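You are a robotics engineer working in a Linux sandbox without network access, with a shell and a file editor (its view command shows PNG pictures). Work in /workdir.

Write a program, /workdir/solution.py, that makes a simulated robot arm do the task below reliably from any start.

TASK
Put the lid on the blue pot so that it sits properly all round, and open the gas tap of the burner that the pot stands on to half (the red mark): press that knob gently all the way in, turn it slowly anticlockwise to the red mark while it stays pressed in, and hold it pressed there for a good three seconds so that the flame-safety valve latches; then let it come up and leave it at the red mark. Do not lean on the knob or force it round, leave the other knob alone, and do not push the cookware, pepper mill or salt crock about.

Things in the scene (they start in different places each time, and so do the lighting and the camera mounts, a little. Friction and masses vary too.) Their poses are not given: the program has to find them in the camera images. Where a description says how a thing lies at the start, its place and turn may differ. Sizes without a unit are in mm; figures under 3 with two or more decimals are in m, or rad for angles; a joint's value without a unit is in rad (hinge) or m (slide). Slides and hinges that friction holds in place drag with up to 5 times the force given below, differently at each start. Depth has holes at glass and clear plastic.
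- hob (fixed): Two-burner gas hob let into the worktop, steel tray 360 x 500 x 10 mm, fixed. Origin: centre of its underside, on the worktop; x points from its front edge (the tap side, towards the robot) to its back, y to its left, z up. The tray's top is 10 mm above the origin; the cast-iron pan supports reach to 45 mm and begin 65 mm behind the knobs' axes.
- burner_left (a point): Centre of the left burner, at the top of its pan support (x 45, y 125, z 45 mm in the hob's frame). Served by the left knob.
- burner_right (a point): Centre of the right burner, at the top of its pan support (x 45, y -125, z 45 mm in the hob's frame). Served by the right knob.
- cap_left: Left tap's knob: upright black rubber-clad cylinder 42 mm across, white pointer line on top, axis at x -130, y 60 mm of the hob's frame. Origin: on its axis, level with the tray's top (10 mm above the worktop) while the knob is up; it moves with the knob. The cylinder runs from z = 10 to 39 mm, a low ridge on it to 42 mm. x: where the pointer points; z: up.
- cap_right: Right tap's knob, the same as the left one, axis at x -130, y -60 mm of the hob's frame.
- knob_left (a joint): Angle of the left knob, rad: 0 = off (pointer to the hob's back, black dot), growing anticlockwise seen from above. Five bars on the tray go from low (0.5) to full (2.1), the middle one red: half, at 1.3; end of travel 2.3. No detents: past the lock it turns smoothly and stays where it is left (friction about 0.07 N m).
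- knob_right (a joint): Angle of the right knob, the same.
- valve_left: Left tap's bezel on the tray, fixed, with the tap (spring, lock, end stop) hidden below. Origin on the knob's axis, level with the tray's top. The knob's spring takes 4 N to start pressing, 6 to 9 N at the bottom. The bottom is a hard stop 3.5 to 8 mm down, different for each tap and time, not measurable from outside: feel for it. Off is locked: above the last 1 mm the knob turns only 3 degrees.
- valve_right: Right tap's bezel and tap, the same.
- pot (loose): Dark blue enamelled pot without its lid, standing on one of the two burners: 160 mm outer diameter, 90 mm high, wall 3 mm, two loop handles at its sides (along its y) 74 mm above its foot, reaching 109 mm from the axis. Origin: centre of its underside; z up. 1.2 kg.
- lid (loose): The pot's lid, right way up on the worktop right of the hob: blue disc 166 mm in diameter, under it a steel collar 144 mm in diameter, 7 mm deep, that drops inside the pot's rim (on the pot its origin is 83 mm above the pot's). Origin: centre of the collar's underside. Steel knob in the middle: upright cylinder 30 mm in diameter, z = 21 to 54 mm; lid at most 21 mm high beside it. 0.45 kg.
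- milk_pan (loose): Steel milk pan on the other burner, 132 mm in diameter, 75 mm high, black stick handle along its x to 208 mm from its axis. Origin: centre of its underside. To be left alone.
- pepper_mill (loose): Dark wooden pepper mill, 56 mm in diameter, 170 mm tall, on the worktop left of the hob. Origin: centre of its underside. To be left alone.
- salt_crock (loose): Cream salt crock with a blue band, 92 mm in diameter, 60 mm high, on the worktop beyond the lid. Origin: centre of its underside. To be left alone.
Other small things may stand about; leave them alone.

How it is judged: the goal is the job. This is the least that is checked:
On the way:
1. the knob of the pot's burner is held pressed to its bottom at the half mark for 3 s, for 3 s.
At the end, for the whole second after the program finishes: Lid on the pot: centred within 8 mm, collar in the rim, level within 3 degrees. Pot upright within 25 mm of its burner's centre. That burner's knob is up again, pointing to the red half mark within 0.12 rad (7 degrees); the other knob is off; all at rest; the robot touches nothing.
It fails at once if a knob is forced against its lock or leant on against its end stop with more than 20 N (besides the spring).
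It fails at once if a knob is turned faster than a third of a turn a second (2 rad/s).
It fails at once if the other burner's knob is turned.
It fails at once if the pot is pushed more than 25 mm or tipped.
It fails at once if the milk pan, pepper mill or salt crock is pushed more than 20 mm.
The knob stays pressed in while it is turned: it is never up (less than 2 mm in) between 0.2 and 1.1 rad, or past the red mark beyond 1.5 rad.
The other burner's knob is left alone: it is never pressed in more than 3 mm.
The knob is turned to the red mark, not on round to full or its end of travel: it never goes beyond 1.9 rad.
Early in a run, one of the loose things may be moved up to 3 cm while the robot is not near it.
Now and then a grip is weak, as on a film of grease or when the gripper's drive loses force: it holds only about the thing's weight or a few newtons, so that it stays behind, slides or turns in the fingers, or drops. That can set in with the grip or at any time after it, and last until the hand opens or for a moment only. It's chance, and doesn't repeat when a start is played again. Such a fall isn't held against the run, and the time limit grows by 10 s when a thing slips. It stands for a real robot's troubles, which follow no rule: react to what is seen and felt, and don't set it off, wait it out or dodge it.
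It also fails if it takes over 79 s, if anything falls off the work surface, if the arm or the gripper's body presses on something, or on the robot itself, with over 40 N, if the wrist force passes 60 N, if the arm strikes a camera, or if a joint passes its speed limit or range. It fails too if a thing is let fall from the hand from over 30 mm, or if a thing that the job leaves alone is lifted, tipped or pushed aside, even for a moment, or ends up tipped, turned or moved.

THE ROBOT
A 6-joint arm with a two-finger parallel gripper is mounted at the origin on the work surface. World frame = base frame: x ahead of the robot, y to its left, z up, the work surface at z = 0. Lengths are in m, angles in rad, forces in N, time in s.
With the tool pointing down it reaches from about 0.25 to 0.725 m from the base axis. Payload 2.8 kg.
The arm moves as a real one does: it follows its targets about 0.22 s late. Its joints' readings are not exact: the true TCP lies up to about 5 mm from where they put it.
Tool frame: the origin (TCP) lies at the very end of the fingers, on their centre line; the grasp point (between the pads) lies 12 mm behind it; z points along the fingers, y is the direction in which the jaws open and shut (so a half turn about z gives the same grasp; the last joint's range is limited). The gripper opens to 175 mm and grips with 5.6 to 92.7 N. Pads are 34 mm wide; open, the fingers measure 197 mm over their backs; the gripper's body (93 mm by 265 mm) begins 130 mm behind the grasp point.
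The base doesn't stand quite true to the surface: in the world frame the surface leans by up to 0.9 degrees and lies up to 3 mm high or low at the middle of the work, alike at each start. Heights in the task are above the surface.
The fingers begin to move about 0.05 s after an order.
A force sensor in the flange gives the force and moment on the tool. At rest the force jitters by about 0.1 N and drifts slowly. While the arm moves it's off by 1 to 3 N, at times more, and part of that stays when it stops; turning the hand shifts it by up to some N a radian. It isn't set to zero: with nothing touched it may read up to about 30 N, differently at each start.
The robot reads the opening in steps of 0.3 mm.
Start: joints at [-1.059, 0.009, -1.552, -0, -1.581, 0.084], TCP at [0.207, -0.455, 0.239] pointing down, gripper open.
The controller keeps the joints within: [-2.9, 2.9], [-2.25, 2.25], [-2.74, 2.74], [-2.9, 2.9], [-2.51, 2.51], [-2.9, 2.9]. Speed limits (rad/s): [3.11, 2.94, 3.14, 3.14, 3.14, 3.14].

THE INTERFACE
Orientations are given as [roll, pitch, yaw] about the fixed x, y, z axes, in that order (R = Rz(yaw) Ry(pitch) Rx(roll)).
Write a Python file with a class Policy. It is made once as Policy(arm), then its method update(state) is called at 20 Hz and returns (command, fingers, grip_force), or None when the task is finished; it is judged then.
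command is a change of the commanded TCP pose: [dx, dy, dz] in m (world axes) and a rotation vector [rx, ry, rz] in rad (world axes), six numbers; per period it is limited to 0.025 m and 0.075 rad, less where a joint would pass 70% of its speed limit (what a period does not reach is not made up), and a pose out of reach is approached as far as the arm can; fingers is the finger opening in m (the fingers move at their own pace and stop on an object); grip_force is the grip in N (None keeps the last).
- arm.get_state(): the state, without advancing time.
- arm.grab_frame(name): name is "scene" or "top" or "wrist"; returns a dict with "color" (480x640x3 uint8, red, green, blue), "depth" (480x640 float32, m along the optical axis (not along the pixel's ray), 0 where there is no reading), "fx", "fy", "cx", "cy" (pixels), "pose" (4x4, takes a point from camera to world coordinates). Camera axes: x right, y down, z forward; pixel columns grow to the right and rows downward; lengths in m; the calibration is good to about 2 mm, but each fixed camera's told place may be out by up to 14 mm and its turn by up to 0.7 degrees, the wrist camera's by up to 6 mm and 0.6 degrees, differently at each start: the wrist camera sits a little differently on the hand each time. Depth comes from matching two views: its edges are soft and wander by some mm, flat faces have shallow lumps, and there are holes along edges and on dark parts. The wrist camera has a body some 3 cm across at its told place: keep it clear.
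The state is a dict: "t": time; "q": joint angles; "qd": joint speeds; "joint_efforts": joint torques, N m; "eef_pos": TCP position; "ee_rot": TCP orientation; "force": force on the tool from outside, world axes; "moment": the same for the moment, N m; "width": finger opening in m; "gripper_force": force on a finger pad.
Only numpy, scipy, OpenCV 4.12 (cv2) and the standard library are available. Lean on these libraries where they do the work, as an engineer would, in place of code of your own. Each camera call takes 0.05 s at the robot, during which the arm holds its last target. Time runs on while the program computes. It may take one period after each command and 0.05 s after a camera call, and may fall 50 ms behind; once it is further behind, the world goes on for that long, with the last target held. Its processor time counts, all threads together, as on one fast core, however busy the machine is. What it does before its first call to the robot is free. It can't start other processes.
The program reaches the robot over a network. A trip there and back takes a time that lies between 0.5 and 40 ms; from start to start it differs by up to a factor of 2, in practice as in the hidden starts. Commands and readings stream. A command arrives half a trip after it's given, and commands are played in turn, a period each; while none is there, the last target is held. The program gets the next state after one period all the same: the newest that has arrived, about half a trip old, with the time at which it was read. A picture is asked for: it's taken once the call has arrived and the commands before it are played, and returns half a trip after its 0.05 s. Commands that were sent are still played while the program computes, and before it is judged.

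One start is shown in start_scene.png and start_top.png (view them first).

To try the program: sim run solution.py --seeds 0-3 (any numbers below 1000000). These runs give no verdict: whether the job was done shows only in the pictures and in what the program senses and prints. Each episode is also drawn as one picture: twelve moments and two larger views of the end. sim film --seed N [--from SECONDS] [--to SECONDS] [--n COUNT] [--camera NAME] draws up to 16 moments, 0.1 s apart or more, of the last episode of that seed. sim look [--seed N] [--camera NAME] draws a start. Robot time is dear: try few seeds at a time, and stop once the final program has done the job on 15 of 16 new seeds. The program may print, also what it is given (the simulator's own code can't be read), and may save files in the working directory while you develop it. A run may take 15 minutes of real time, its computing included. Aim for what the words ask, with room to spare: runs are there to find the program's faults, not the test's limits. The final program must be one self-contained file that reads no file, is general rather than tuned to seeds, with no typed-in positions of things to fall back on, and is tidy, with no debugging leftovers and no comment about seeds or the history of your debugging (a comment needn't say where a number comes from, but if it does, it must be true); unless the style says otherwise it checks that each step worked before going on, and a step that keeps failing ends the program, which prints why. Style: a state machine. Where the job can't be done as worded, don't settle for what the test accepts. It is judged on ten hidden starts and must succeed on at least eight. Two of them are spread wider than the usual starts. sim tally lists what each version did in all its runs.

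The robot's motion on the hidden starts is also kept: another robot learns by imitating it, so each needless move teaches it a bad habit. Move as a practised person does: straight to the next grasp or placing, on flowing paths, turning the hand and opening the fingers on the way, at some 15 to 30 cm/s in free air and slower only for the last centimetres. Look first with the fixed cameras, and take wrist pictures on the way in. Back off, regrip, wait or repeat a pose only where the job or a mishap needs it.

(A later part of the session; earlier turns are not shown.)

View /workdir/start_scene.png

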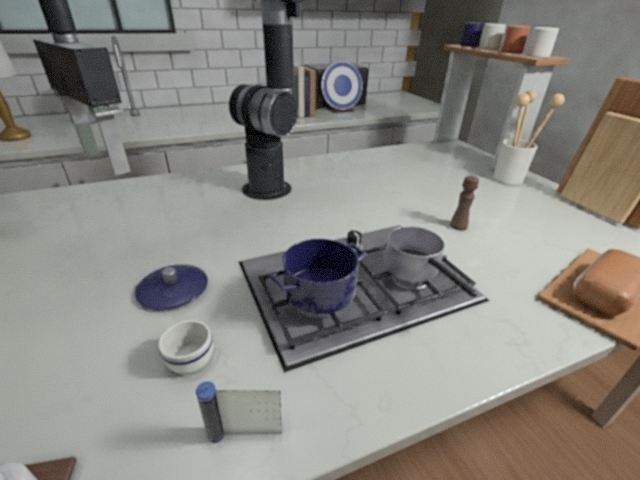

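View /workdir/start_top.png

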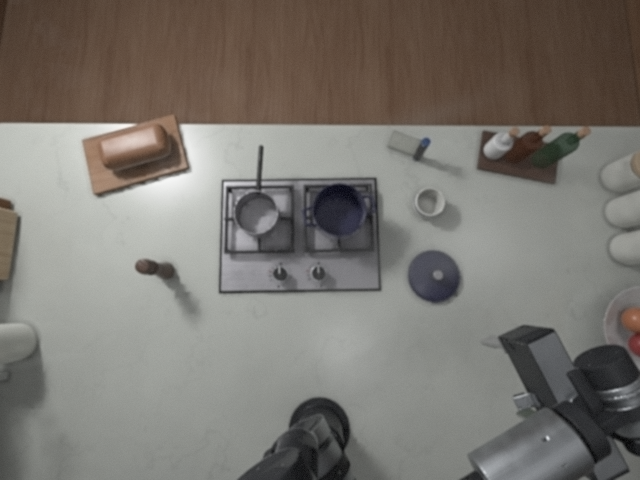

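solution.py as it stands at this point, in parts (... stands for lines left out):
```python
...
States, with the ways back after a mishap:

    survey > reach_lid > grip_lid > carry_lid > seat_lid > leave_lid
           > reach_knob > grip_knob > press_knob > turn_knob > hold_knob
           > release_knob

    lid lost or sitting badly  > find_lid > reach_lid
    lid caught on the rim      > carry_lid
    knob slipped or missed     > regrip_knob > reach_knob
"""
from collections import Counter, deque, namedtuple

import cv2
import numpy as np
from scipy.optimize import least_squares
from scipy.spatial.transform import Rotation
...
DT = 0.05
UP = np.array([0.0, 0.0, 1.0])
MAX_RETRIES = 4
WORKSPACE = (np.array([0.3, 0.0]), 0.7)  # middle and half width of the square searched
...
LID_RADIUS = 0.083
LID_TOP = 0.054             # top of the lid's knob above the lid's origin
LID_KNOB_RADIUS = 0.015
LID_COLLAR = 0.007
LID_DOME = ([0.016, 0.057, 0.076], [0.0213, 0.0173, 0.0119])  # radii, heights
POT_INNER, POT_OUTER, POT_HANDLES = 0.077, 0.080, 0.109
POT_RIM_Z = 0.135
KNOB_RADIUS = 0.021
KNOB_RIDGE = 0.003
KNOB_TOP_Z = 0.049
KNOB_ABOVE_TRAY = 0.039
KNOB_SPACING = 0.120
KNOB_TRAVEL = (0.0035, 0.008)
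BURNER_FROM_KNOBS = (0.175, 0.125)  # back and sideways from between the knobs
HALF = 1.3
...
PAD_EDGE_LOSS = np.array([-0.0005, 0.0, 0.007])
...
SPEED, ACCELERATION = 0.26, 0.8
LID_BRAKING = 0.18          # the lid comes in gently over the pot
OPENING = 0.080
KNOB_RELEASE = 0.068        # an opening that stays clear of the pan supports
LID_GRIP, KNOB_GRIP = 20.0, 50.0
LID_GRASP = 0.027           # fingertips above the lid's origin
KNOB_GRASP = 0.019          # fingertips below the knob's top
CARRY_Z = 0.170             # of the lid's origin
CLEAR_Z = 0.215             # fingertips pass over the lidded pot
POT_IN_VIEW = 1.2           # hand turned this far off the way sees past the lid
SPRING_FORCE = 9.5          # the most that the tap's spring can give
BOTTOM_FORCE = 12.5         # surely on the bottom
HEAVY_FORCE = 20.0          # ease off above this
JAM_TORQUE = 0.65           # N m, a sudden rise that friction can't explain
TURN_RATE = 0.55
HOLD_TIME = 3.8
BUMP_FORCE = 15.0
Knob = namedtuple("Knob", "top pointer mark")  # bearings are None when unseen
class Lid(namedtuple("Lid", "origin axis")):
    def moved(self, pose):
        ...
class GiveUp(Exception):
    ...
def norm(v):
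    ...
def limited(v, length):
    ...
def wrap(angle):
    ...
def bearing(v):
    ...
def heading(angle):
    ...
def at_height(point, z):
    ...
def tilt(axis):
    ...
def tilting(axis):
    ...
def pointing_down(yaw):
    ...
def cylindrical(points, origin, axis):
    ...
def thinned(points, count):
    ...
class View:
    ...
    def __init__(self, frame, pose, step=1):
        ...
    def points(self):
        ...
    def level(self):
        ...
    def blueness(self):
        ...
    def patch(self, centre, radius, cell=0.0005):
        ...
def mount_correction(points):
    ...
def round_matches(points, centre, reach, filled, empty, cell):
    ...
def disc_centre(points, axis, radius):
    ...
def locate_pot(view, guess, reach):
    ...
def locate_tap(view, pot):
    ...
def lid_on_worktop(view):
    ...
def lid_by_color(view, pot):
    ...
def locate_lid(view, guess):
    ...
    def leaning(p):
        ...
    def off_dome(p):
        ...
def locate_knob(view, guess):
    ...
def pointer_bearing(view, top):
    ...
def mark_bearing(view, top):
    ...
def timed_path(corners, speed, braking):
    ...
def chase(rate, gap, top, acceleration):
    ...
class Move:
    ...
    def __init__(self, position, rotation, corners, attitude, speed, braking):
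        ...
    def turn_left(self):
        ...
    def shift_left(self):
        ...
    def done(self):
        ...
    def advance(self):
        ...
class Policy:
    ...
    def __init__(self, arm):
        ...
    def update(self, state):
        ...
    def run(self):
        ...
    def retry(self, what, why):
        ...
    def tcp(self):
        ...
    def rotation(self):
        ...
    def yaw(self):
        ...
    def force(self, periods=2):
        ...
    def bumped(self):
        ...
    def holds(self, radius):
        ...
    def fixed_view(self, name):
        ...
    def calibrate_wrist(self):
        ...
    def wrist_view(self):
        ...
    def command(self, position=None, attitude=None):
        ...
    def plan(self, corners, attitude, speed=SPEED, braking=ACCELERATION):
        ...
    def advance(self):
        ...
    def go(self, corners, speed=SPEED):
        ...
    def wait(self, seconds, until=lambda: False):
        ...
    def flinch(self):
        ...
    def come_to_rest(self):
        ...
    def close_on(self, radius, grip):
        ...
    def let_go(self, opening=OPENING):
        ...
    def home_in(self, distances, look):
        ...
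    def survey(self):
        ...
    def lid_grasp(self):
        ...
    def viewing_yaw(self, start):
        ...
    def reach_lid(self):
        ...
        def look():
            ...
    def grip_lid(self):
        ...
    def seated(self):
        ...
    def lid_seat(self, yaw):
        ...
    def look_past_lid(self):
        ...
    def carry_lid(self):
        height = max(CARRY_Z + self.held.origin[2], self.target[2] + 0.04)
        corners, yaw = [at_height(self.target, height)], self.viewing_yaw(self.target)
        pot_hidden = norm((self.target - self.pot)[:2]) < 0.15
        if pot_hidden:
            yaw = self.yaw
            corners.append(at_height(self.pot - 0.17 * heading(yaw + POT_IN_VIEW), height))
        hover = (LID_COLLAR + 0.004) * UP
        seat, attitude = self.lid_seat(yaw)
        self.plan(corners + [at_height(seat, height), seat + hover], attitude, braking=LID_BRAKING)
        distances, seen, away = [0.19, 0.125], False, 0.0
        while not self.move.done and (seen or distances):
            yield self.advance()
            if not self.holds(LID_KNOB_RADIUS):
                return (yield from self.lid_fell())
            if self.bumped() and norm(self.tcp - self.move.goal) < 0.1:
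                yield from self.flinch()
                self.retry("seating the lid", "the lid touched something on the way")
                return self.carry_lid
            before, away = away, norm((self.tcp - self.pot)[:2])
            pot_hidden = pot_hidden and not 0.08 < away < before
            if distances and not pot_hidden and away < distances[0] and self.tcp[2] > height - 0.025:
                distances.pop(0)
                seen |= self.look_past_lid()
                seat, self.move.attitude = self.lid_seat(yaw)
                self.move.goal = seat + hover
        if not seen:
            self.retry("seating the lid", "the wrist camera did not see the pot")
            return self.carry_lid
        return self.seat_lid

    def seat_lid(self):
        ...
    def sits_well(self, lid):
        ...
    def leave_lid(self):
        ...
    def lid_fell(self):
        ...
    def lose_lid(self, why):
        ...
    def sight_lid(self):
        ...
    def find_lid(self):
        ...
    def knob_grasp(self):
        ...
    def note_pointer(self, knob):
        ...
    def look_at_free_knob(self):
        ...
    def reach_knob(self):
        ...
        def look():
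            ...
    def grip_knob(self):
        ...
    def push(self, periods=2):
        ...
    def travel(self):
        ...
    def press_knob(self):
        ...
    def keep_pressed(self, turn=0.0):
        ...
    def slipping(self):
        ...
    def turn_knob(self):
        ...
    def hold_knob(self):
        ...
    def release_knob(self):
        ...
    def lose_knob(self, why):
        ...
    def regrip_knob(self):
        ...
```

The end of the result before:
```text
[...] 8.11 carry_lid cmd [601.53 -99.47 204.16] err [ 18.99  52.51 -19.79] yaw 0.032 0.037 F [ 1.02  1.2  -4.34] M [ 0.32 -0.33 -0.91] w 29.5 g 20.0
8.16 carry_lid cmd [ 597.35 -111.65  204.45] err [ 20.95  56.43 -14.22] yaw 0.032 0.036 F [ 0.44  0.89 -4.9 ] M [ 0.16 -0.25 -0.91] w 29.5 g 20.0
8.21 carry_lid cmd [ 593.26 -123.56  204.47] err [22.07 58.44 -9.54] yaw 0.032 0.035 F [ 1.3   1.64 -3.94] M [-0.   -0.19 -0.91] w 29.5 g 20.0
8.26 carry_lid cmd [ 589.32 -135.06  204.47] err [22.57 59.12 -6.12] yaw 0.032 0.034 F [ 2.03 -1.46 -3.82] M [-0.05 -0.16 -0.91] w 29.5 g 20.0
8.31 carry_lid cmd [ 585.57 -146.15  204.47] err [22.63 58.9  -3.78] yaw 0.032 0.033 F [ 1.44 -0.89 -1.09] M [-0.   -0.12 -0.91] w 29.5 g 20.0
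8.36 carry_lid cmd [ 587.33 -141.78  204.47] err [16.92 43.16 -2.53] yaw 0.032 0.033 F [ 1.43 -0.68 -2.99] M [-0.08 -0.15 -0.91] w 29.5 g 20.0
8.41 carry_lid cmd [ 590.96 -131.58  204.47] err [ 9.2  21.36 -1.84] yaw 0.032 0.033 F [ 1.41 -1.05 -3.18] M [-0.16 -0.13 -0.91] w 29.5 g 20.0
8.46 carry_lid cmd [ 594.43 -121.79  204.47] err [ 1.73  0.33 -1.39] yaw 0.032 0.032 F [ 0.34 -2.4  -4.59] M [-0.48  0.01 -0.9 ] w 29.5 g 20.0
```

```bash
cd /workdir; python3 - <<'E'
s=open('solution.py').read()
def rep(a,b,n=1):
    global s
    assert s.count(a)==n,(s.count(a),a); s=s.replace(a,b)
rep('''        height = max(CARRY_Z + self.held.origin[2], self.target[2] + 0.04)
        corners, yaw = [at_height(self.target, height)], self.viewing_yaw(self.target)
        pot_hidden = norm((self.target - self.pot)[:2]) < 0.15
        if pot_hidden:
''','''        """Lift the lid and bring it over the pot, measuring both on the way in."""
        away = norm((self.target - self.pot)[:2])
        height = max(CARRY_Z + self.held.origin[2], self.target[2] + 0.04)
        height += np.clip(0.25 - away, 0.0, 0.03)  # more room when starting beside the pot
        corners, yaw = [at_height(self.target, height)], self.viewing_yaw(self.target)
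        pot_hidden = away < 0.15
        if pot_hidden:  # swing out far enough to see it
''')
rep("distances, seen, away = [0.19, 0.125], False, 0.0","distances, seen = [0.19, 0.125], False")
rep("    lid caught on the rim      > carry_lid","    lid caught on the rim      > carry_lid")
open('solution.py','w').write(s)
E
sed -n '1,/# States: the tap/p' solution.py | sed -n '1,110p;330,520p'; awk 'length>105' solution.py; wc -l solution.py
```

```text
"""Put the lid on the blue pot, then open that burner's gas tap to the red mark.

The top camera gives the rough layout. The wrist camera, calibrated against the
fingers it sees, refines each goal on the way in. Contacts are made by feel.

States, with the ways back after a mishap:

    survey > reach_lid > grip_lid > carry_lid > seat_lid > leave_lid
           > reach_knob > grip_knob > press_knob > turn_knob > hold_knob
           > release_knob

    lid lost or sitting badly  > find_lid > reach_lid
    lid caught on the rim      > carry_lid
    knob slipped or missed     > regrip_knob > reach_knob
"""
from collections import Counter, deque, namedtuple

import cv2
import numpy as np
from scipy.optimize import least_squares
from scipy.spatial.transform import Rotation

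cv2.setNumThreads(1)

DT = 0.05
UP = np.array([0.0, 0.0, 1.0])
MAX_RETRIES = 4
WORKSPACE = (np.array([0.3, 0.0]), 0.7)  # middle and half width of the square searched

# The things (m, rad). Heights named _Z are above the worktop.
LID_RADIUS = 0.083
LID_TOP = 0.054             # top of the lid's knob above the lid's origin
LID_KNOB_RADIUS = 0.015
LID_COLLAR = 0.007
LID_DOME = ([0.016, 0.057, 0.076], [0.0213, 0.0173, 0.0119])  # radii, heights
POT_INNER, POT_OUTER, POT_HANDLES = 0.077, 0.080, 0.109
POT_RIM_Z = 0.135
KNOB_RADIUS = 0.021
KNOB_RIDGE = 0.003
KNOB_TOP_Z = 0.049
KNOB_ABOVE_TRAY = 0.039
KNOB_SPACING = 0.120
KNOB_TRAVEL = (0.0035, 0.008)
BURNER_FROM_KNOBS = (0.175, 0.125)  # back and sideways from between the knobs
HALF = 1.3

# Soft depth edges hide a little of a finger pad's far side and of its tip.
PAD_EDGE_LOSS = np.array([-0.0005, 0.0, 0.007])

# The handling (m, rad, s, N).
SPEED, ACCELERATION = 0.26, 0.8
LID_BRAKING = 0.18          # the lid comes in gently over the pot
OPENING = 0.080
KNOB_RELEASE = 0.068        # an opening that stays clear of the pan supports
LID_GRIP, KNOB_GRIP = 20.0, 50.0
LID_GRASP = 0.027           # fingertips above the lid's origin
KNOB_GRASP = 0.019          # fingertips below the knob's top
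CARRY_Z = 0.170             # of the lid's origin
CLEAR_Z = 0.215             # fingertips pass over the lidded pot
POT_IN_VIEW = 1.2           # hand turned this far off the way sees past the lid
SPRING_FORCE = 9.5          # the most that the tap's spring can give
BOTTOM_FORCE = 12.5         # surely on the bottom
HEAVY_FORCE = 20.0          # ease off above this
JAM_TORQUE = 0.65           # N m, a sudden rise that friction can't explain
TURN_RATE = 0.55
HOLD_TIME = 3.8
BUMP_FORCE = 15.0

Knob = namedtuple("Knob", "top pointer mark")  # bearings are None when unseen


class Lid(namedtuple("Lid", "origin axis")):
    def moved(self, pose):
        return Lid(pose[:3, :3] @ self.origin + pose[:3, 3], pose[:3, :3] @ self.axis)


class GiveUp(Exception):
    """The job can't be finished; the message says why."""


# ---------------------------------------------------------------- geometry

def norm(v):
    return np.linalg.norm(v, axis=-1)


def limited(v, length):
    return v * min(1.0, length / max(norm(v), 1e-12))


def wrap(angle):
    return (angle + np.pi) % (2 * np.pi) - np.pi


def bearing(v):
    return np.arctan2(v[1], v[0])


def heading(angle):
    return np.array([np.cos(angle), np.sin(angle), 0.0])


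def at_height(point, z):
    return np.array([point[0], point[1], z])


def tilt(axis):
    return np.arccos(np.clip(axis[2], -1, 1))


    def leaning(p):
        return np.r_[p[:2], 1] / norm(np.r_[p[:2], 1])

    def off_dome(p):
        r, h = cylindrical(dome, top, leaning(p))
        return h + LID_TOP + p[2] - np.interp(r, *LID_DOME)

    for _ in range(2):
        radius, height = cylindrical(points, top, axis)
        near = (radius < 1.4 * LID_KNOB_RADIUS) & (abs(height) < 0.022)
        dome = thinned(points[(radius > 0.024) & (radius < 0.072) & (height < -0.005)], 600)
        if near.sum() < 20 or len(dome) < 200:
            return None
        face = near & (abs(height - np.percentile(height[near], 70)) < 0.002)
        top = disc_centre(points[face], axis, LID_KNOB_RADIUS)
        if top is None:
            return None
        fit = least_squares(off_dome, np.r_[axis[:2] / axis[2], 0],
                            loss="soft_l1", f_scale=0.001, max_nfev=10)
        axis = leaning(fit.x)
    if np.median(abs(fit.fun)) > 0.0012 or abs(fit.x[2]) > 0.004:
        return None
    return Lid(top - (LID_TOP + fit.x[2]) * axis, axis)


def locate_knob(view, guess):
    """A tap's knob from close by: its top, and bearings of its pointer and red mark."""
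    points = view.points
    points = points[abs(points[:, 2] - guess[2]) < 0.014]
    places, scores = round_matches(points, guess, 0.04, (0, 0.017), (0.027, 0.04), 0.003)
    if not len(places) or scores[0] < 0.5:
        return None
    points = points[norm(points[:, :2] - places[0]) < KNOB_RADIUS + 0.005]
    rise = points[:, 2] - np.median(points[:, 2])
    top = disc_centre(points[(rise > -0.002) & (rise < 0.005)], UP, KNOB_RADIUS)
    if top is None:
        return None
    return Knob(top, pointer_bearing(view, top), mark_bearing(view, top))


def pointer_bearing(view, top):
    colors, offsets = view.patch(top + KNOB_RIDGE * UP, KNOB_RADIUS)
    grey, face = colors.mean(axis=2), norm(offsets) < KNOB_RADIUS - 0.003
    dark, bright = np.percentile(grey[face], [40, 98])
    if bright < 1.4 * dark + 10:
        return None
    labels = cv2.connectedComponents((face & (grey > (dark + bright) / 2)).astype(np.uint8))[1]
    line = offsets[labels == np.bincount(labels[labels > 0]).argmax()]
    middle = line.mean(axis=0)
    _, spread, axes = np.linalg.svd(line - middle, full_matrices=False)
    if len(line) < 80 or spread[0] < 2 * spread[1] or abs(axes[0] @ middle) < 0.004:
        return None
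    return bearing(axes[0] * (axes[0] @ middle))


def mark_bearing(view, top):
    colors, offsets = view.patch(top - KNOB_ABOVE_TRAY * UP, 0.05)
    red = colors[..., 0] > 1.35 * colors[..., 1:].max(axis=2) + 10
    red &= abs(norm(offsets) - 0.038) < 0.012
    return bearing(offsets[red].mean(axis=0)) if red.sum() > 40 else None


# ------------------------------------------------------------------ motion

def timed_path(corners, speed, braking):
    """One place per period along the corners, rounded off, from rest to rest."""
    corners = [c for c, after in zip(corners, corners[1:]) if norm(after - c) > 0.002] + corners[-1:]
    pieces, t = [corners[0]], np.linspace(0, 1, 30)[:, None]
    for i in range(1, len(corners) - 1):
        before, corner, after = corners[i - 1:i + 2]
        enter = limited((before - corner) * (0.8 if i == 1 else 0.5), 0.09)
        leave = limited((after - corner) * (0.8 if i == len(corners) - 2 else 0.5), 0.09)
        pieces.append(corner + (1 - t) ** 2 * enter + t ** 2 * leave)
    curve = np.vstack(pieces + corners[-1:])
    along = np.r_[0, np.cumsum(norm(np.diff(curve, axis=0)))]
    if along[-1] < 0.001:
        return curve[-1:]
    s = np.linspace(0, along[-1], 300)
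    v = np.minimum(speed, np.sqrt(2 * np.minimum(ACCELERATION * s, braking * (s[-1] - s))))
    clock = np.r_[0, np.cumsum(2 * s[1] / (v[1:] + v[:-1]))]
    s = np.interp(np.linspace(0, clock[-1], int(clock[-1] / DT) + 2)[1:], clock, s)
    return np.column_stack([np.interp(s, along, column) for column in curve.T])


def chase(rate, gap, top, acceleration):
    """The next rate for closing a gap smoothly."""
    kick = acceleration * DT
    braking = np.sqrt(2 * acceleration * norm(gap) + kick ** 2 / 4) - kick / 2
    return rate + limited(limited(gap / DT, min(top, braking)) - rate, 1.5 * kick)


class Move:
    """A flowing move whose goal and attitude may be corrected while it runs.

    The last few centimetres wait for any large correction.
    """

    def __init__(self, position, rotation, corners, attitude, speed, braking):
        self.path = deque(timed_path([position] + list(corners), speed, braking))
        self.place = position
        self.goal = self.planned = self.path[-1]
        self.rotation, self.attitude = rotation, attitude
        self.shift, self.drift, self.spin = np.zeros((3, 3))
        self.turn_rate = np.clip(norm(self.turn_left) / (0.6 * DT * len(self.path)), 0.4, 1.2)

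    @property
    def turn_left(self):
        return (self.attitude * self.rotation.inv()).as_rotvec()

    @property
    def shift_left(self):
        return self.goal - self.planned - self.shift

    @property
    def done(self):
        return not self.path and norm(self.shift_left) < 1e-4 and norm(self.turn_left) < 1e-3

    def advance(self):
        self.drift = chase(self.drift, self.shift_left, 0.15, 0.6)
        self.spin = chase(self.spin, self.turn_left, self.turn_rate, 3.0)
        self.shift = self.shift + self.drift * DT
        self.rotation = Rotation.from_rotvec(self.spin * DT) * self.rotation
        lining_up = norm(self.shift_left) > 0.012 or norm(self.turn_left) > 0.15
        if self.path and not (lining_up and norm(self.planned - self.place) < 0.055):
            self.place = self.path.popleft()
        return self.place + self.shift, self.rotation


# ----------------------------------------------------------- state machine

class Policy:
    """Each state is a generator: it yields commands and returns the next state."""

    def __init__(self, arm):
        self.arm = arm
        self.machine = self.run()
        self.retries = Counter()
        self.state = None
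        self.forces = deque(maxlen=8)
        self.target = self.attitude = None      # the commanded pose
        self.fingers, self.grip = OPENING, LID_GRIP
        self.move = None
        self.mount = self.correction = self.white = None  # of the wrist camera
        self.lid = self.held = None             # its pose in the world, and in the hand
        self.yaw_at_lid = None
        self.pot = None                         # centre of the rim
        self.knob = None                        # centre of the top, while not gripped
        self.up_z = self.hand_up_z = None       # height of top and hand with the knob up
        self.pointer = self.mark = None         # bearings
        self.furthest = 0.0                     # the most that the knob has been turned
        self.yaw_off = None                     # the hand's yaw with the tap off
        self.unloaded = None                    # vertical force before the knob is gripped
        self.depth = None                       # how far in the knob was seen

    def update(self, state):
        self.state = state
        self.forces.append(np.array(state["force"]))
        return next(self.machine, None)

    def run(self):
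        step = self.survey
        try:
            while step is not None:
                step = yield from step()
            print("Done: the lid is on and the tap is at the red mark.")
        except GiveUp as reason:
            print(f"Stopped: {reason}.")

    def retry(self, what, why):
        print(f"{self.state['t']:.1f} s: {why}")
        self.retries[what] += 1
        if self.retries[what] > MAX_RETRIES:
            raise GiveUp(f"{what} keeps failing; {why}")

    # Sensing

    @property
    def tcp(self):
        return np.array(self.state["eef_pos"])

    @property
    def rotation(self):
        return Rotation.from_euler("xyz", self.state["ee_rot"])

    @property
    def yaw(self):
        return bearing(self.attitude.apply([1, 0, 0]))

    def force(self, periods=2):
        return np.mean(list(self.forces)[-periods:], axis=0)

            if lid and before and norm(lid.origin - before.origin) + 0.1 * norm(lid.axis - before.axis) < 0.005:
970 solution.py
```

```bash
cd /workdir; python3 - <<'E'
s=open('solution.py').read()
def rep(a,b,n=1):
    global s
    assert s.count(a)==n,(s.count(a),a); s=s.replace(a,b)
rep("if self.path and not (lining_up and norm(self.planned - self.place) < 0.055):","if self.path and not (lining_up and len(self.path) * DT < 0.4):")
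rep("The last few centimetres wait for any large correction.","Its last stretch waits for any large correction.")
rep('''            if lid and before and norm(lid.origin - before.origin) + 0.1 * norm(lid.axis - before.axis) < 0.005:
''','''            if lid and before and lid.agrees_with(before):
''')
rep('''pose[:3, :3] @ self.axis)
''','''pose[:3, :3] @ self.axis)

    def agrees_with(self, other):
        return norm(self.origin - other.origin) + LID_RADIUS * norm(self.axis - other.axis) < 0.005
''')
rep("SPRING_FORCE = 9.5          # the most that the tap's spring can give","SPRING_FORCE = 9.5          # just over the most that the tap's spring can give")
open('solution.py','w').write(s)
E
grep -o "def [a-z_]*" solution.py | sort | uniq -d; sim run solution.py --seeds 100-107
```

```text
def __init__
def advance
def look
seed 100: ran (23.21 s)
  peaks (forces smoothed over 0.04 s; joint_speed as a share of its limit): {'wrist_N': 15.49, 'joint_speed': 0.3}
  printed:
    Done: the lid is on and the tap is at the red mark.
seed 101: ran (21.62 s)
  peaks (forces smoothed over 0.04 s; joint_speed as a share of its limit): {'wrist_N': 16.28, 'joint_speed': 0.28}
  printed:
    Done: the lid is on and the tap is at the red mark.
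seed 102: ran (20.96 s)
  peaks (forces smoothed over 0.04 s; joint_speed as a share of its limit): {'wrist_N': 17.04, 'joint_speed': 0.3}
  printed:
    Done: the lid is on and the tap is at the red mark.
seed 103: ran (22.42 s)
  peaks (forces smoothed over 0.04 s; joint_speed as a share of its limit): {'wrist_N': 16.25, 'joint_speed': 0.27}
  printed:
    Done: the lid is on and the tap is at the red mark.
seed 104: ran (25.77 s)
  peaks (forces smoothed over 0.04 s; joint_speed as a share of its limit): {'wrist_N': 16.38, 'joint_speed': 0.3}
  printed:
    3.5 s: the lid slipped from the fingers
    Done: the lid is on and the tap is at the red mark.
seed 105: ran (21.97 s)
  peaks (forces smoothed over 0.04 s; joint_speed as a share of its limit): {'wrist_N': 20.29, 'joint_speed': 0.25}
  printed:
    Done: the lid is on and the tap is at the red mark.
seed 106: ran (21.77 s)
  peaks (forces smoothed over 0.04 s; joint_speed as a share of its limit): {'wrist_N': 15.46, 'joint_speed': 0.29}
  printed:
    Done: the lid is on and the tap is at the red mark.
seed 107: ran (21.92 s)
  peaks (forces smoothed over 0.04 s; joint_speed as a share of its limit): {'wrist_N': 17.34, 'joint_speed': 0.28}
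  printed:
    Done: the lid is on and the tap is at the red mark.
seed 100 drawn, picture: /workdir/pics/film_64_100.png
seed 101 drawn, picture: /workdir/pics/film_64_101.png
seed 102 drawn, picture: /workdir/pics/film_64_102.png
seed 103 drawn, picture: /workdir/pics/film_64_103.png
seed 104 drawn, picture: /workdir/pics/film_64_104.png
seed 105 drawn, picture: /workdir/pics/film_64_105.png
seed 106 drawn, picture: /workdir/pics/film_64_106.png
seed 107 drawn, picture: /workdir/pics/film_64_107.png
8 run
```

```bash
cd /workdir; cat > m.py <<'E'
import cv2,glob,sys,numpy as np
ims=[]
for s in range(int(sys.argv[1]),int(sys.argv[2])+1):
    im=cv2.imread(sorted(glob.glob(f'pics/film_*_{s}.png'))[-1])
    a=im[675:1030,:600].copy(); b=cv2.resize(np.vstack([im[40:205,50:290],im[490:655,950:1190]]),(258,355),interpolation=cv2.INTER_CUBIC)
    cv2.putText(a,str(s),(5,345),0,.8,(0,0,255),2); ims.append(np.hstack([a,b]))
cv2.imwrite('a.png',np.vstack([np.hstack(ims[i:i+2]) for i in range(0,len(ims),2)]))
E
python3 m.py 100 107; sim film --seed 104 --from 2.2 --to 7 --n 12
```

View /workdir/a.png

```text
picture: /workdir/pics/part_3_104.png
```

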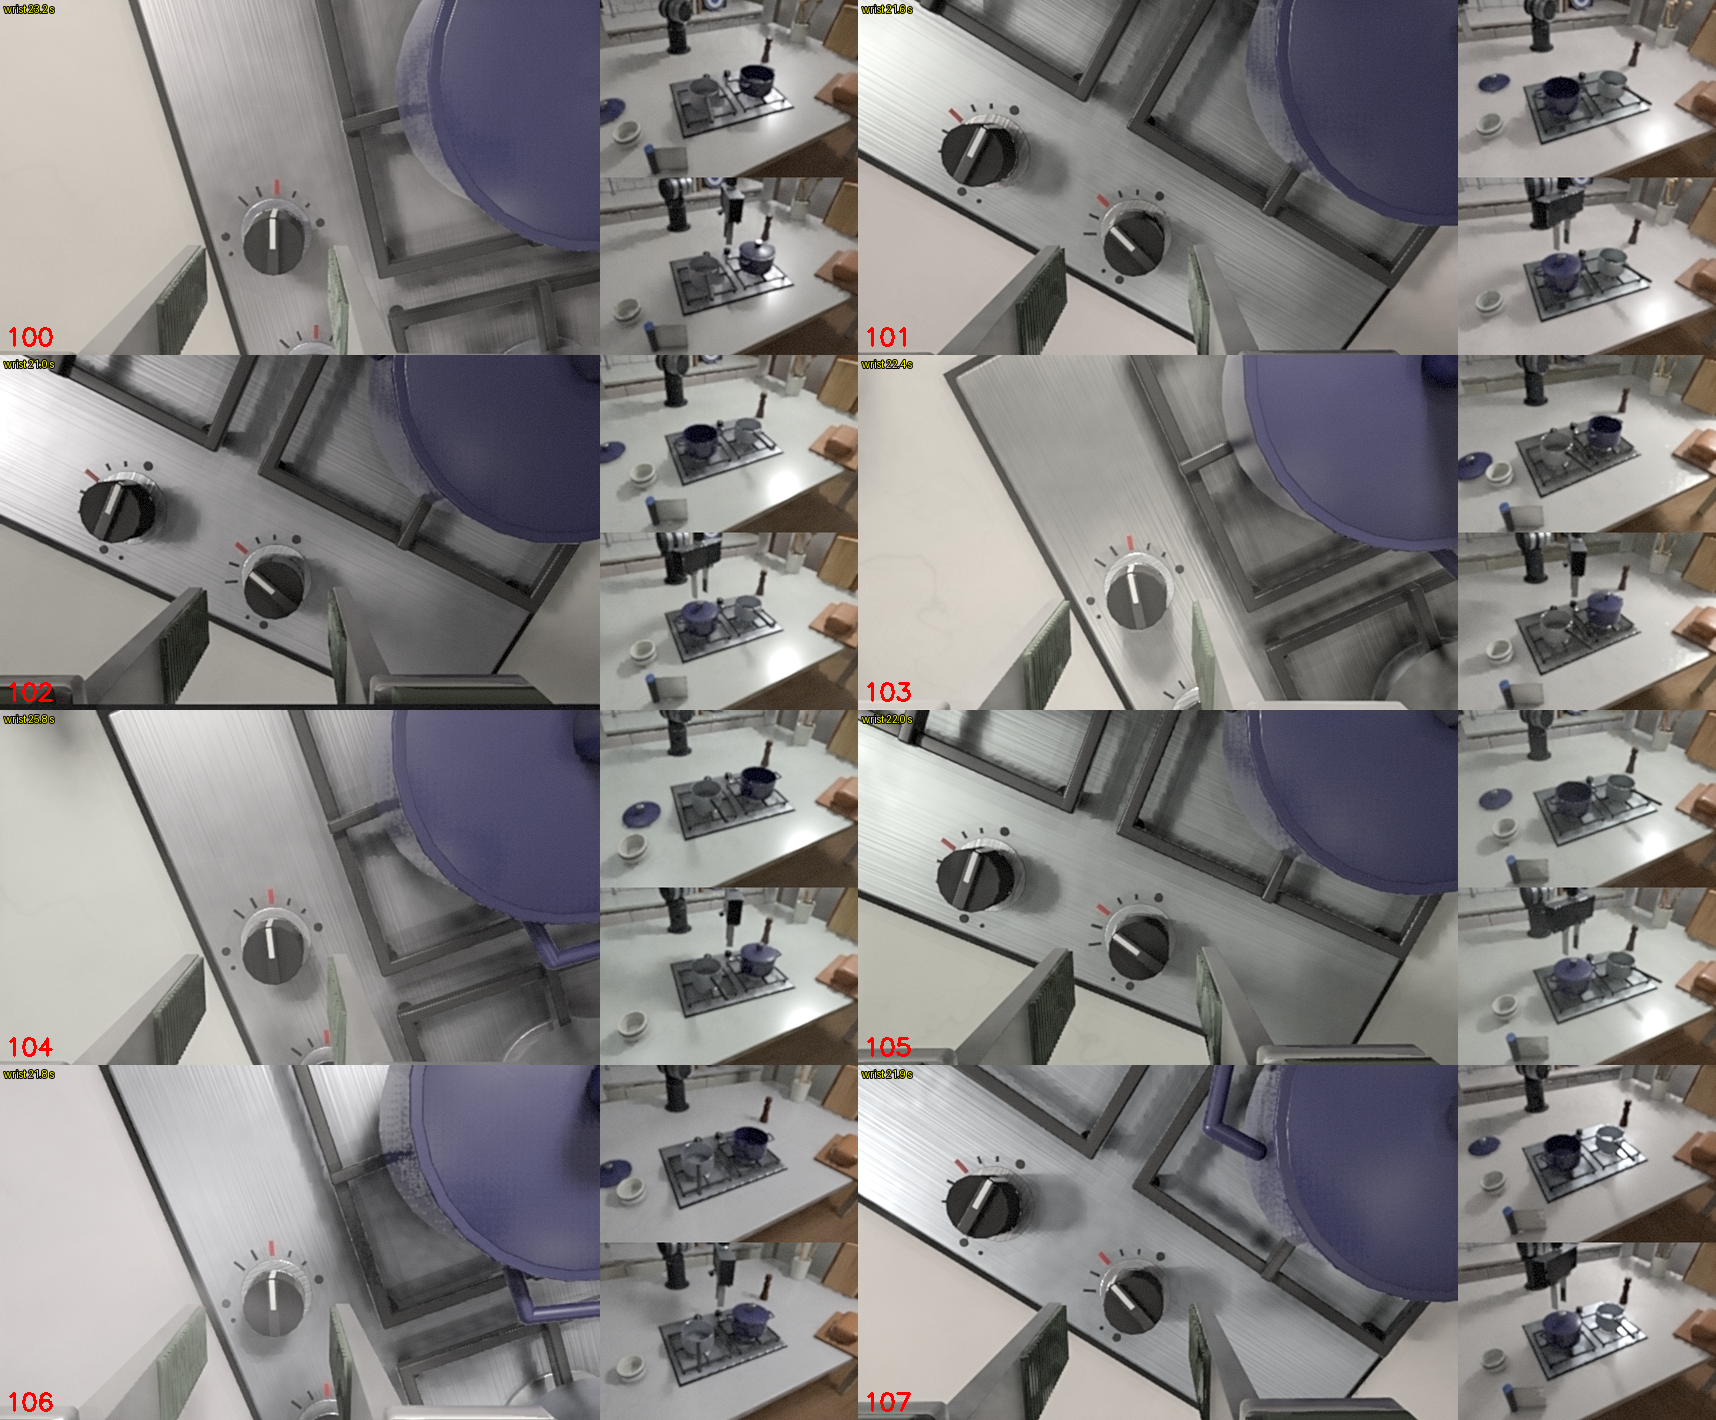

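View /workdir/pics/part_3_104.png

```bash
cd /workdir; sim run solution.py --seeds 108-115 | grep -v drawn; python3 m.py 108 115
```

View /workdir/a.png

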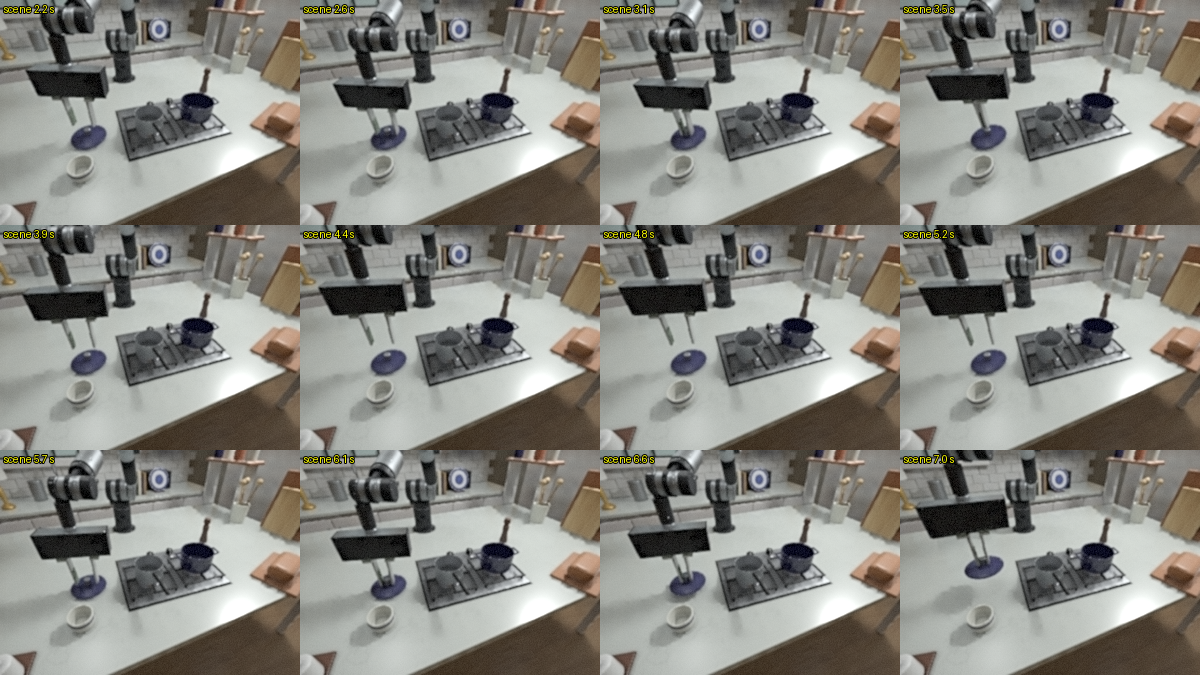

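```text
seed 108: ran (21.77 s)
  peaks (forces smoothed over 0.04 s; joint_speed as a share of its limit): {'wrist_N': 16.95, 'joint_speed': 0.27}
  printed:
    Done: the lid is on and the tap is at the red mark.
seed 109: ran (21.72 s)
  peaks (forces smoothed over 0.04 s; joint_speed as a share of its limit): {'wrist_N': 17.27, 'joint_speed': 0.29}
  printed:
    Done: the lid is on and the tap is at the red mark.
seed 110: ran (22.77 s)
  peaks (forces smoothed over 0.04 s; joint_speed as a share of its limit): {'wrist_N': 15.62, 'joint_speed': 0.29}
  printed:
    Done: the lid is on and the tap is at the red mark.
seed 111: ran (23.37 s)
  peaks (forces smoothed over 0.04 s; joint_speed as a share of its limit): {'wrist_N': 18.95, 'joint_speed': 0.26}
  printed:
    Done: the lid is on and the tap is at the red mark.
seed 112: ran (21.81 s)
  peaks (forces smoothed over 0.04 s; joint_speed as a share of its limit): {'wrist_N': 21.03, 'joint_speed': 0.28}
  printed:
    Done: the lid is on and the tap is at the red mark.
seed 113: ran (24.82 s)
  peaks (forces smoothed over 0.04 s; joint_speed as a share of its limit): {'wrist_N': 17.9, 'joint_speed': 0.3}
  printed:
    3.2 s: the lid slipped from the fingers
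    Done: the lid is on and the tap is at the red mark.
seed 114: ran (22.12 s)
  peaks (forces smoothed over 0.04 s; joint_speed as a share of its limit): {'wrist_N': 15.28, 'joint_speed': 0.27}
  printed:
    Done: the lid is on and the tap is at the red mark.
seed 115: ran (27.17 s)
  peaks (forces smoothed over 0.04 s; joint_speed as a share of its limit): {'wrist_N': 19.75, 'joint_speed': 0.27}
  printed:
    2.8 s: the lid slipped from the fingers
    6.0 s: the lid slipped from the fingers
    Done: the lid is on and the tap is at the red mark.
8 run
```

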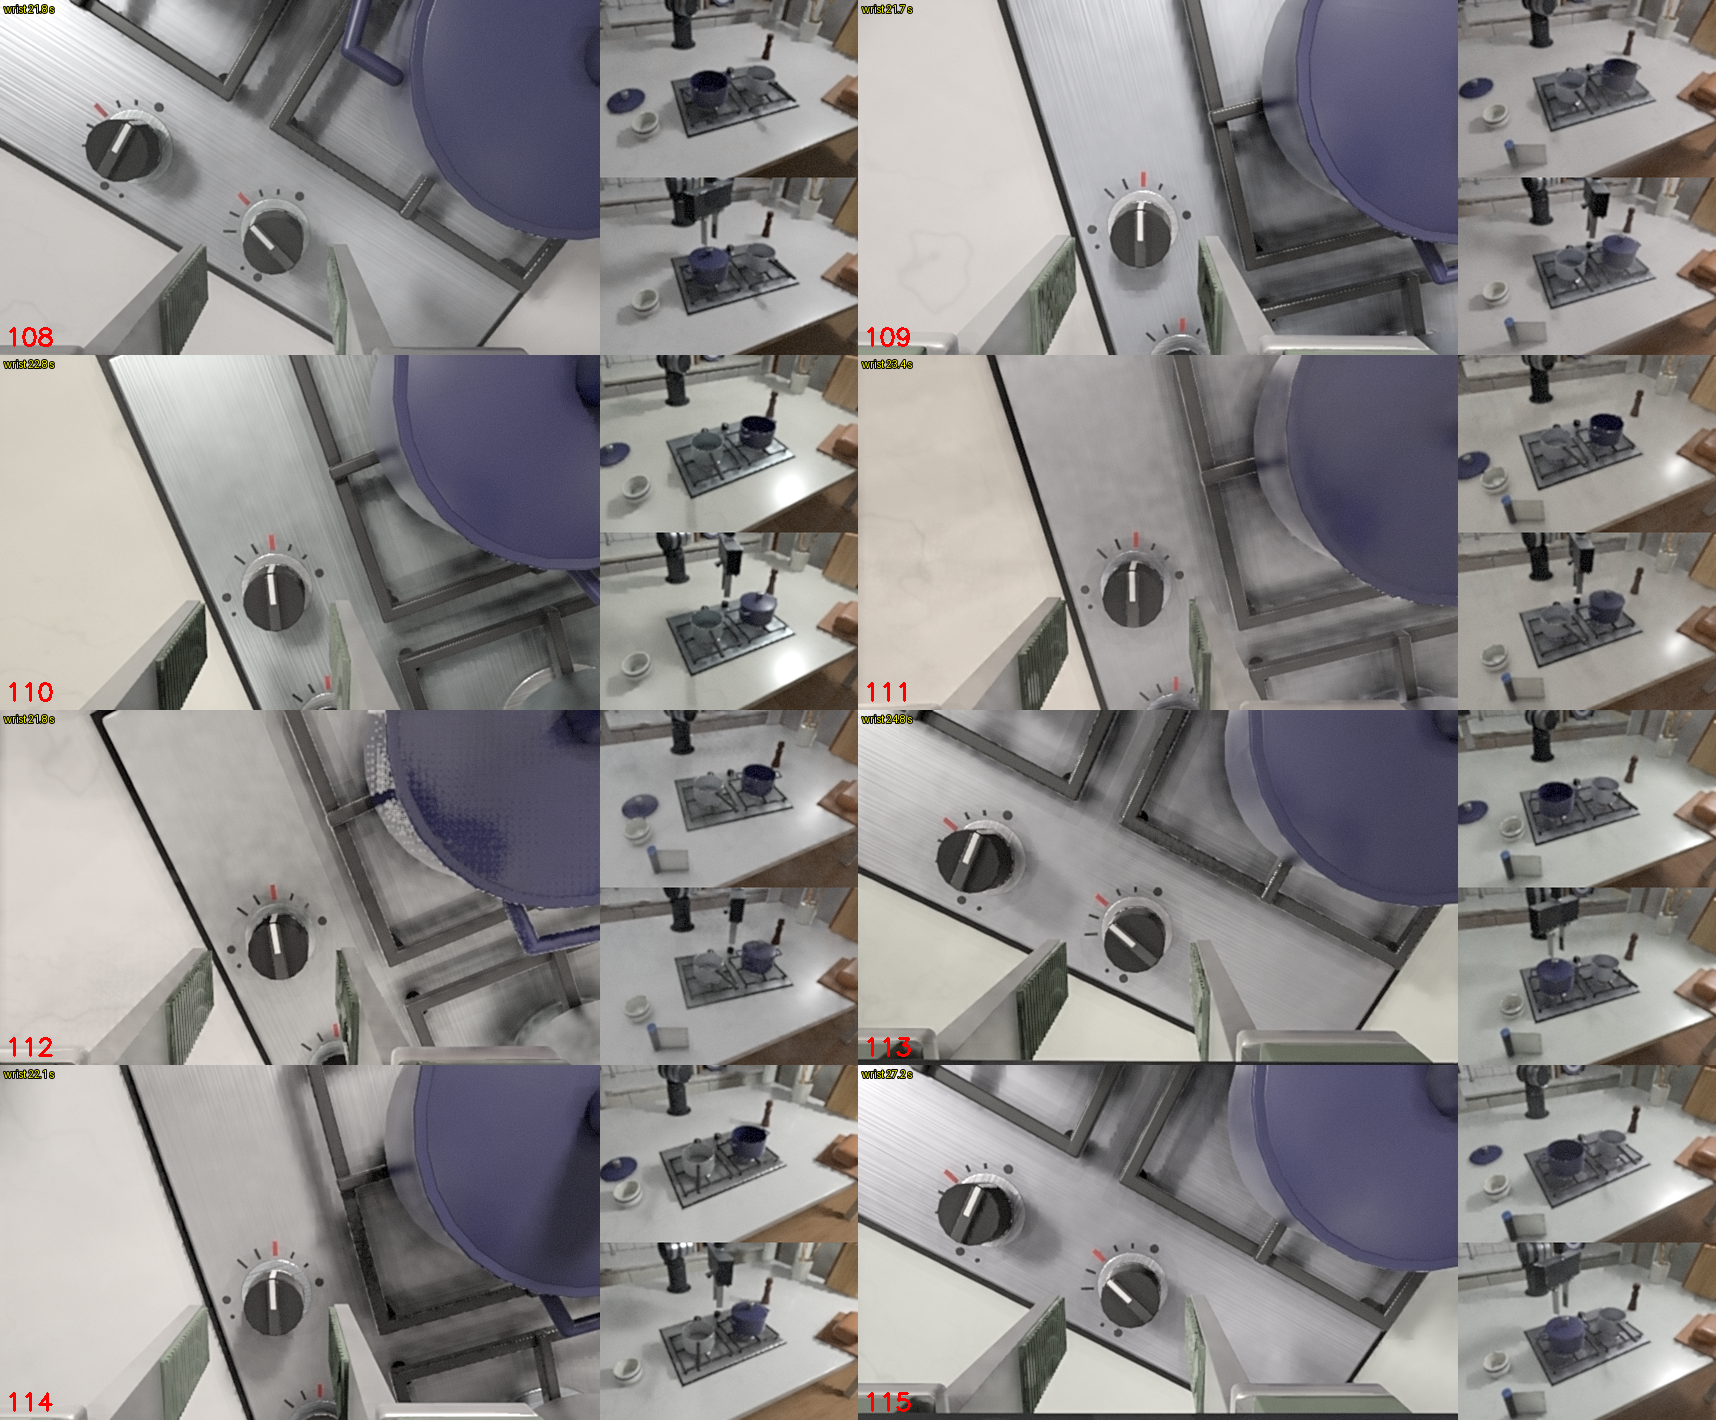

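```bash
cd /workdir; sim film --seed 115 --from 2.3 --to 11.3 --n 16 --camera wrist; sim tally; rm -rf d __pycache__ dev.py devi.py ex.py core.py inj.py tail.py t*.py f.py p.py s.py l.py v.py m.py cap.py a.png b.png c.png; ls; grep -n -i -e seed -e pickle -e "open(" solution.py
```

View /workdir/pics/part_4_115.png

```text
picture: /workdir/pics/part_4_115.png
version 1, cap.py: 6 runs, on seeds 0-5; peak wrist force 0 N, highest fall 0 mm, largest shift of a thing to be left alone 0 mm
version 2, ex.py: 1 runs, on seeds 1; peak wrist force 20 N, highest fall 0 mm, largest shift of a thing to be left alone 0 mm
version 3, ex.py: 1 runs, on seeds 5; peak wrist force 19 N, highest fall 0 mm, largest shift of a thing to be left alone 0 mm
version 4, dev.py: 2 runs, on seeds 0-1; peak wrist force 31 N, highest fall 0 mm, largest shift of a thing to be left alone 0 mm
version 5, dev.py: 6 runs, on seeds 0,2-6; peak wrist force 23 N, highest fall 0 mm, largest shift of a thing to be left alone 0 mm
version 6, cap.py: 20 runs, on seeds 6-25; peak wrist force 0 N, highest fall 0 mm, largest shift of a thing to be left alone 0 mm
version 7, dev.py: 8 runs, on seeds 6-13; peak wrist force 18 N, highest fall 0 mm, largest shift of a thing to be left alone 0 mm
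version 8, devi.py: 4 runs, on seeds 6-7,10,12; peak wrist force 22 N, highest fall 44 mm, largest shift of a thing to be left alone 40 mm
version 9, devi.py: 4 runs, on seeds 6-8,13; peak wrist force 62 N, highest fall 22 mm, largest shift of a thing to be left alone 2 mm
version 10, devi.py: 4 runs, on seeds 7-8,12-13; peak wrist force 39 N, highest fall 23 mm, largest shift of a thing to be left alone 1 mm
version 11, solution.py as it stands: 16 runs, on seeds 100-115; peak wrist force 21 N, highest fall 0 mm, largest shift of a thing to be left alone 0 mm
pics
solution.py
start_scene.png
start_top.png
```

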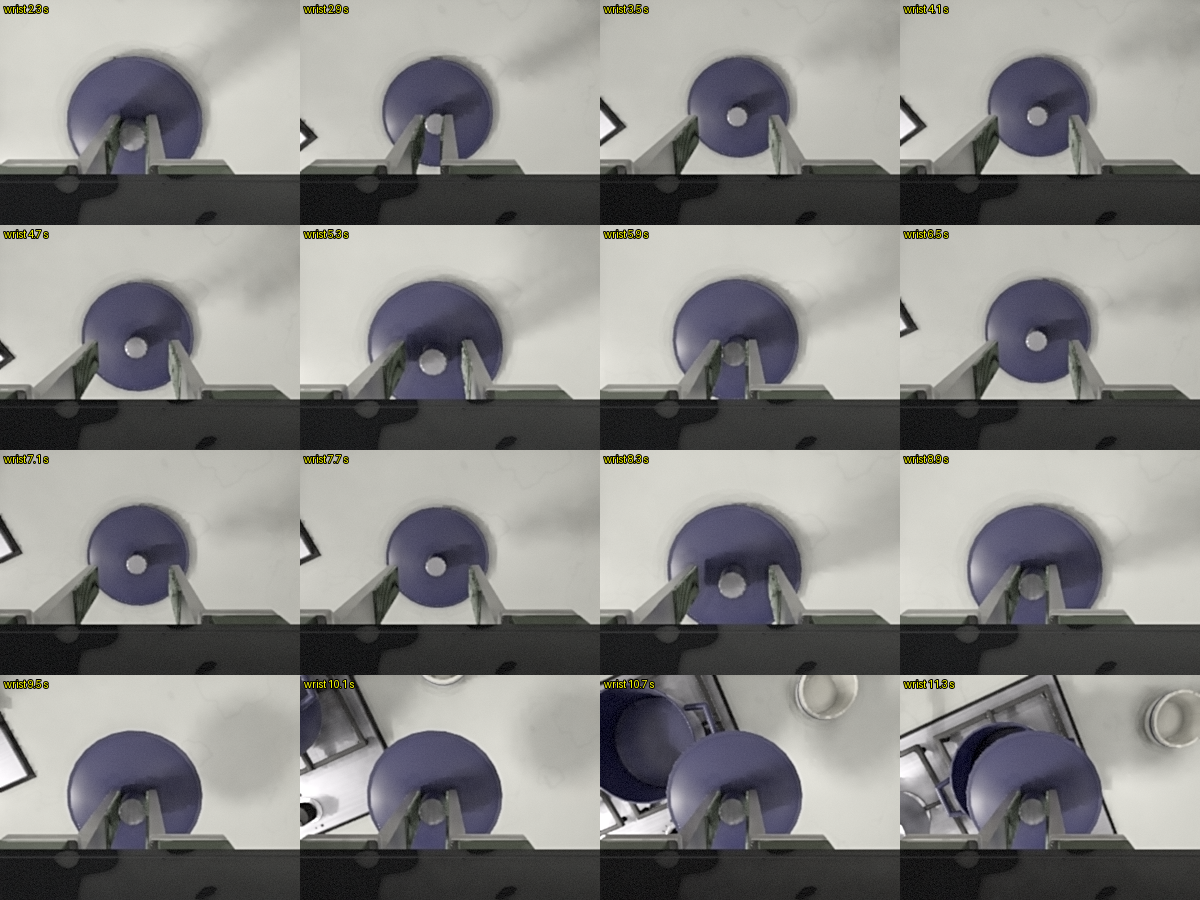

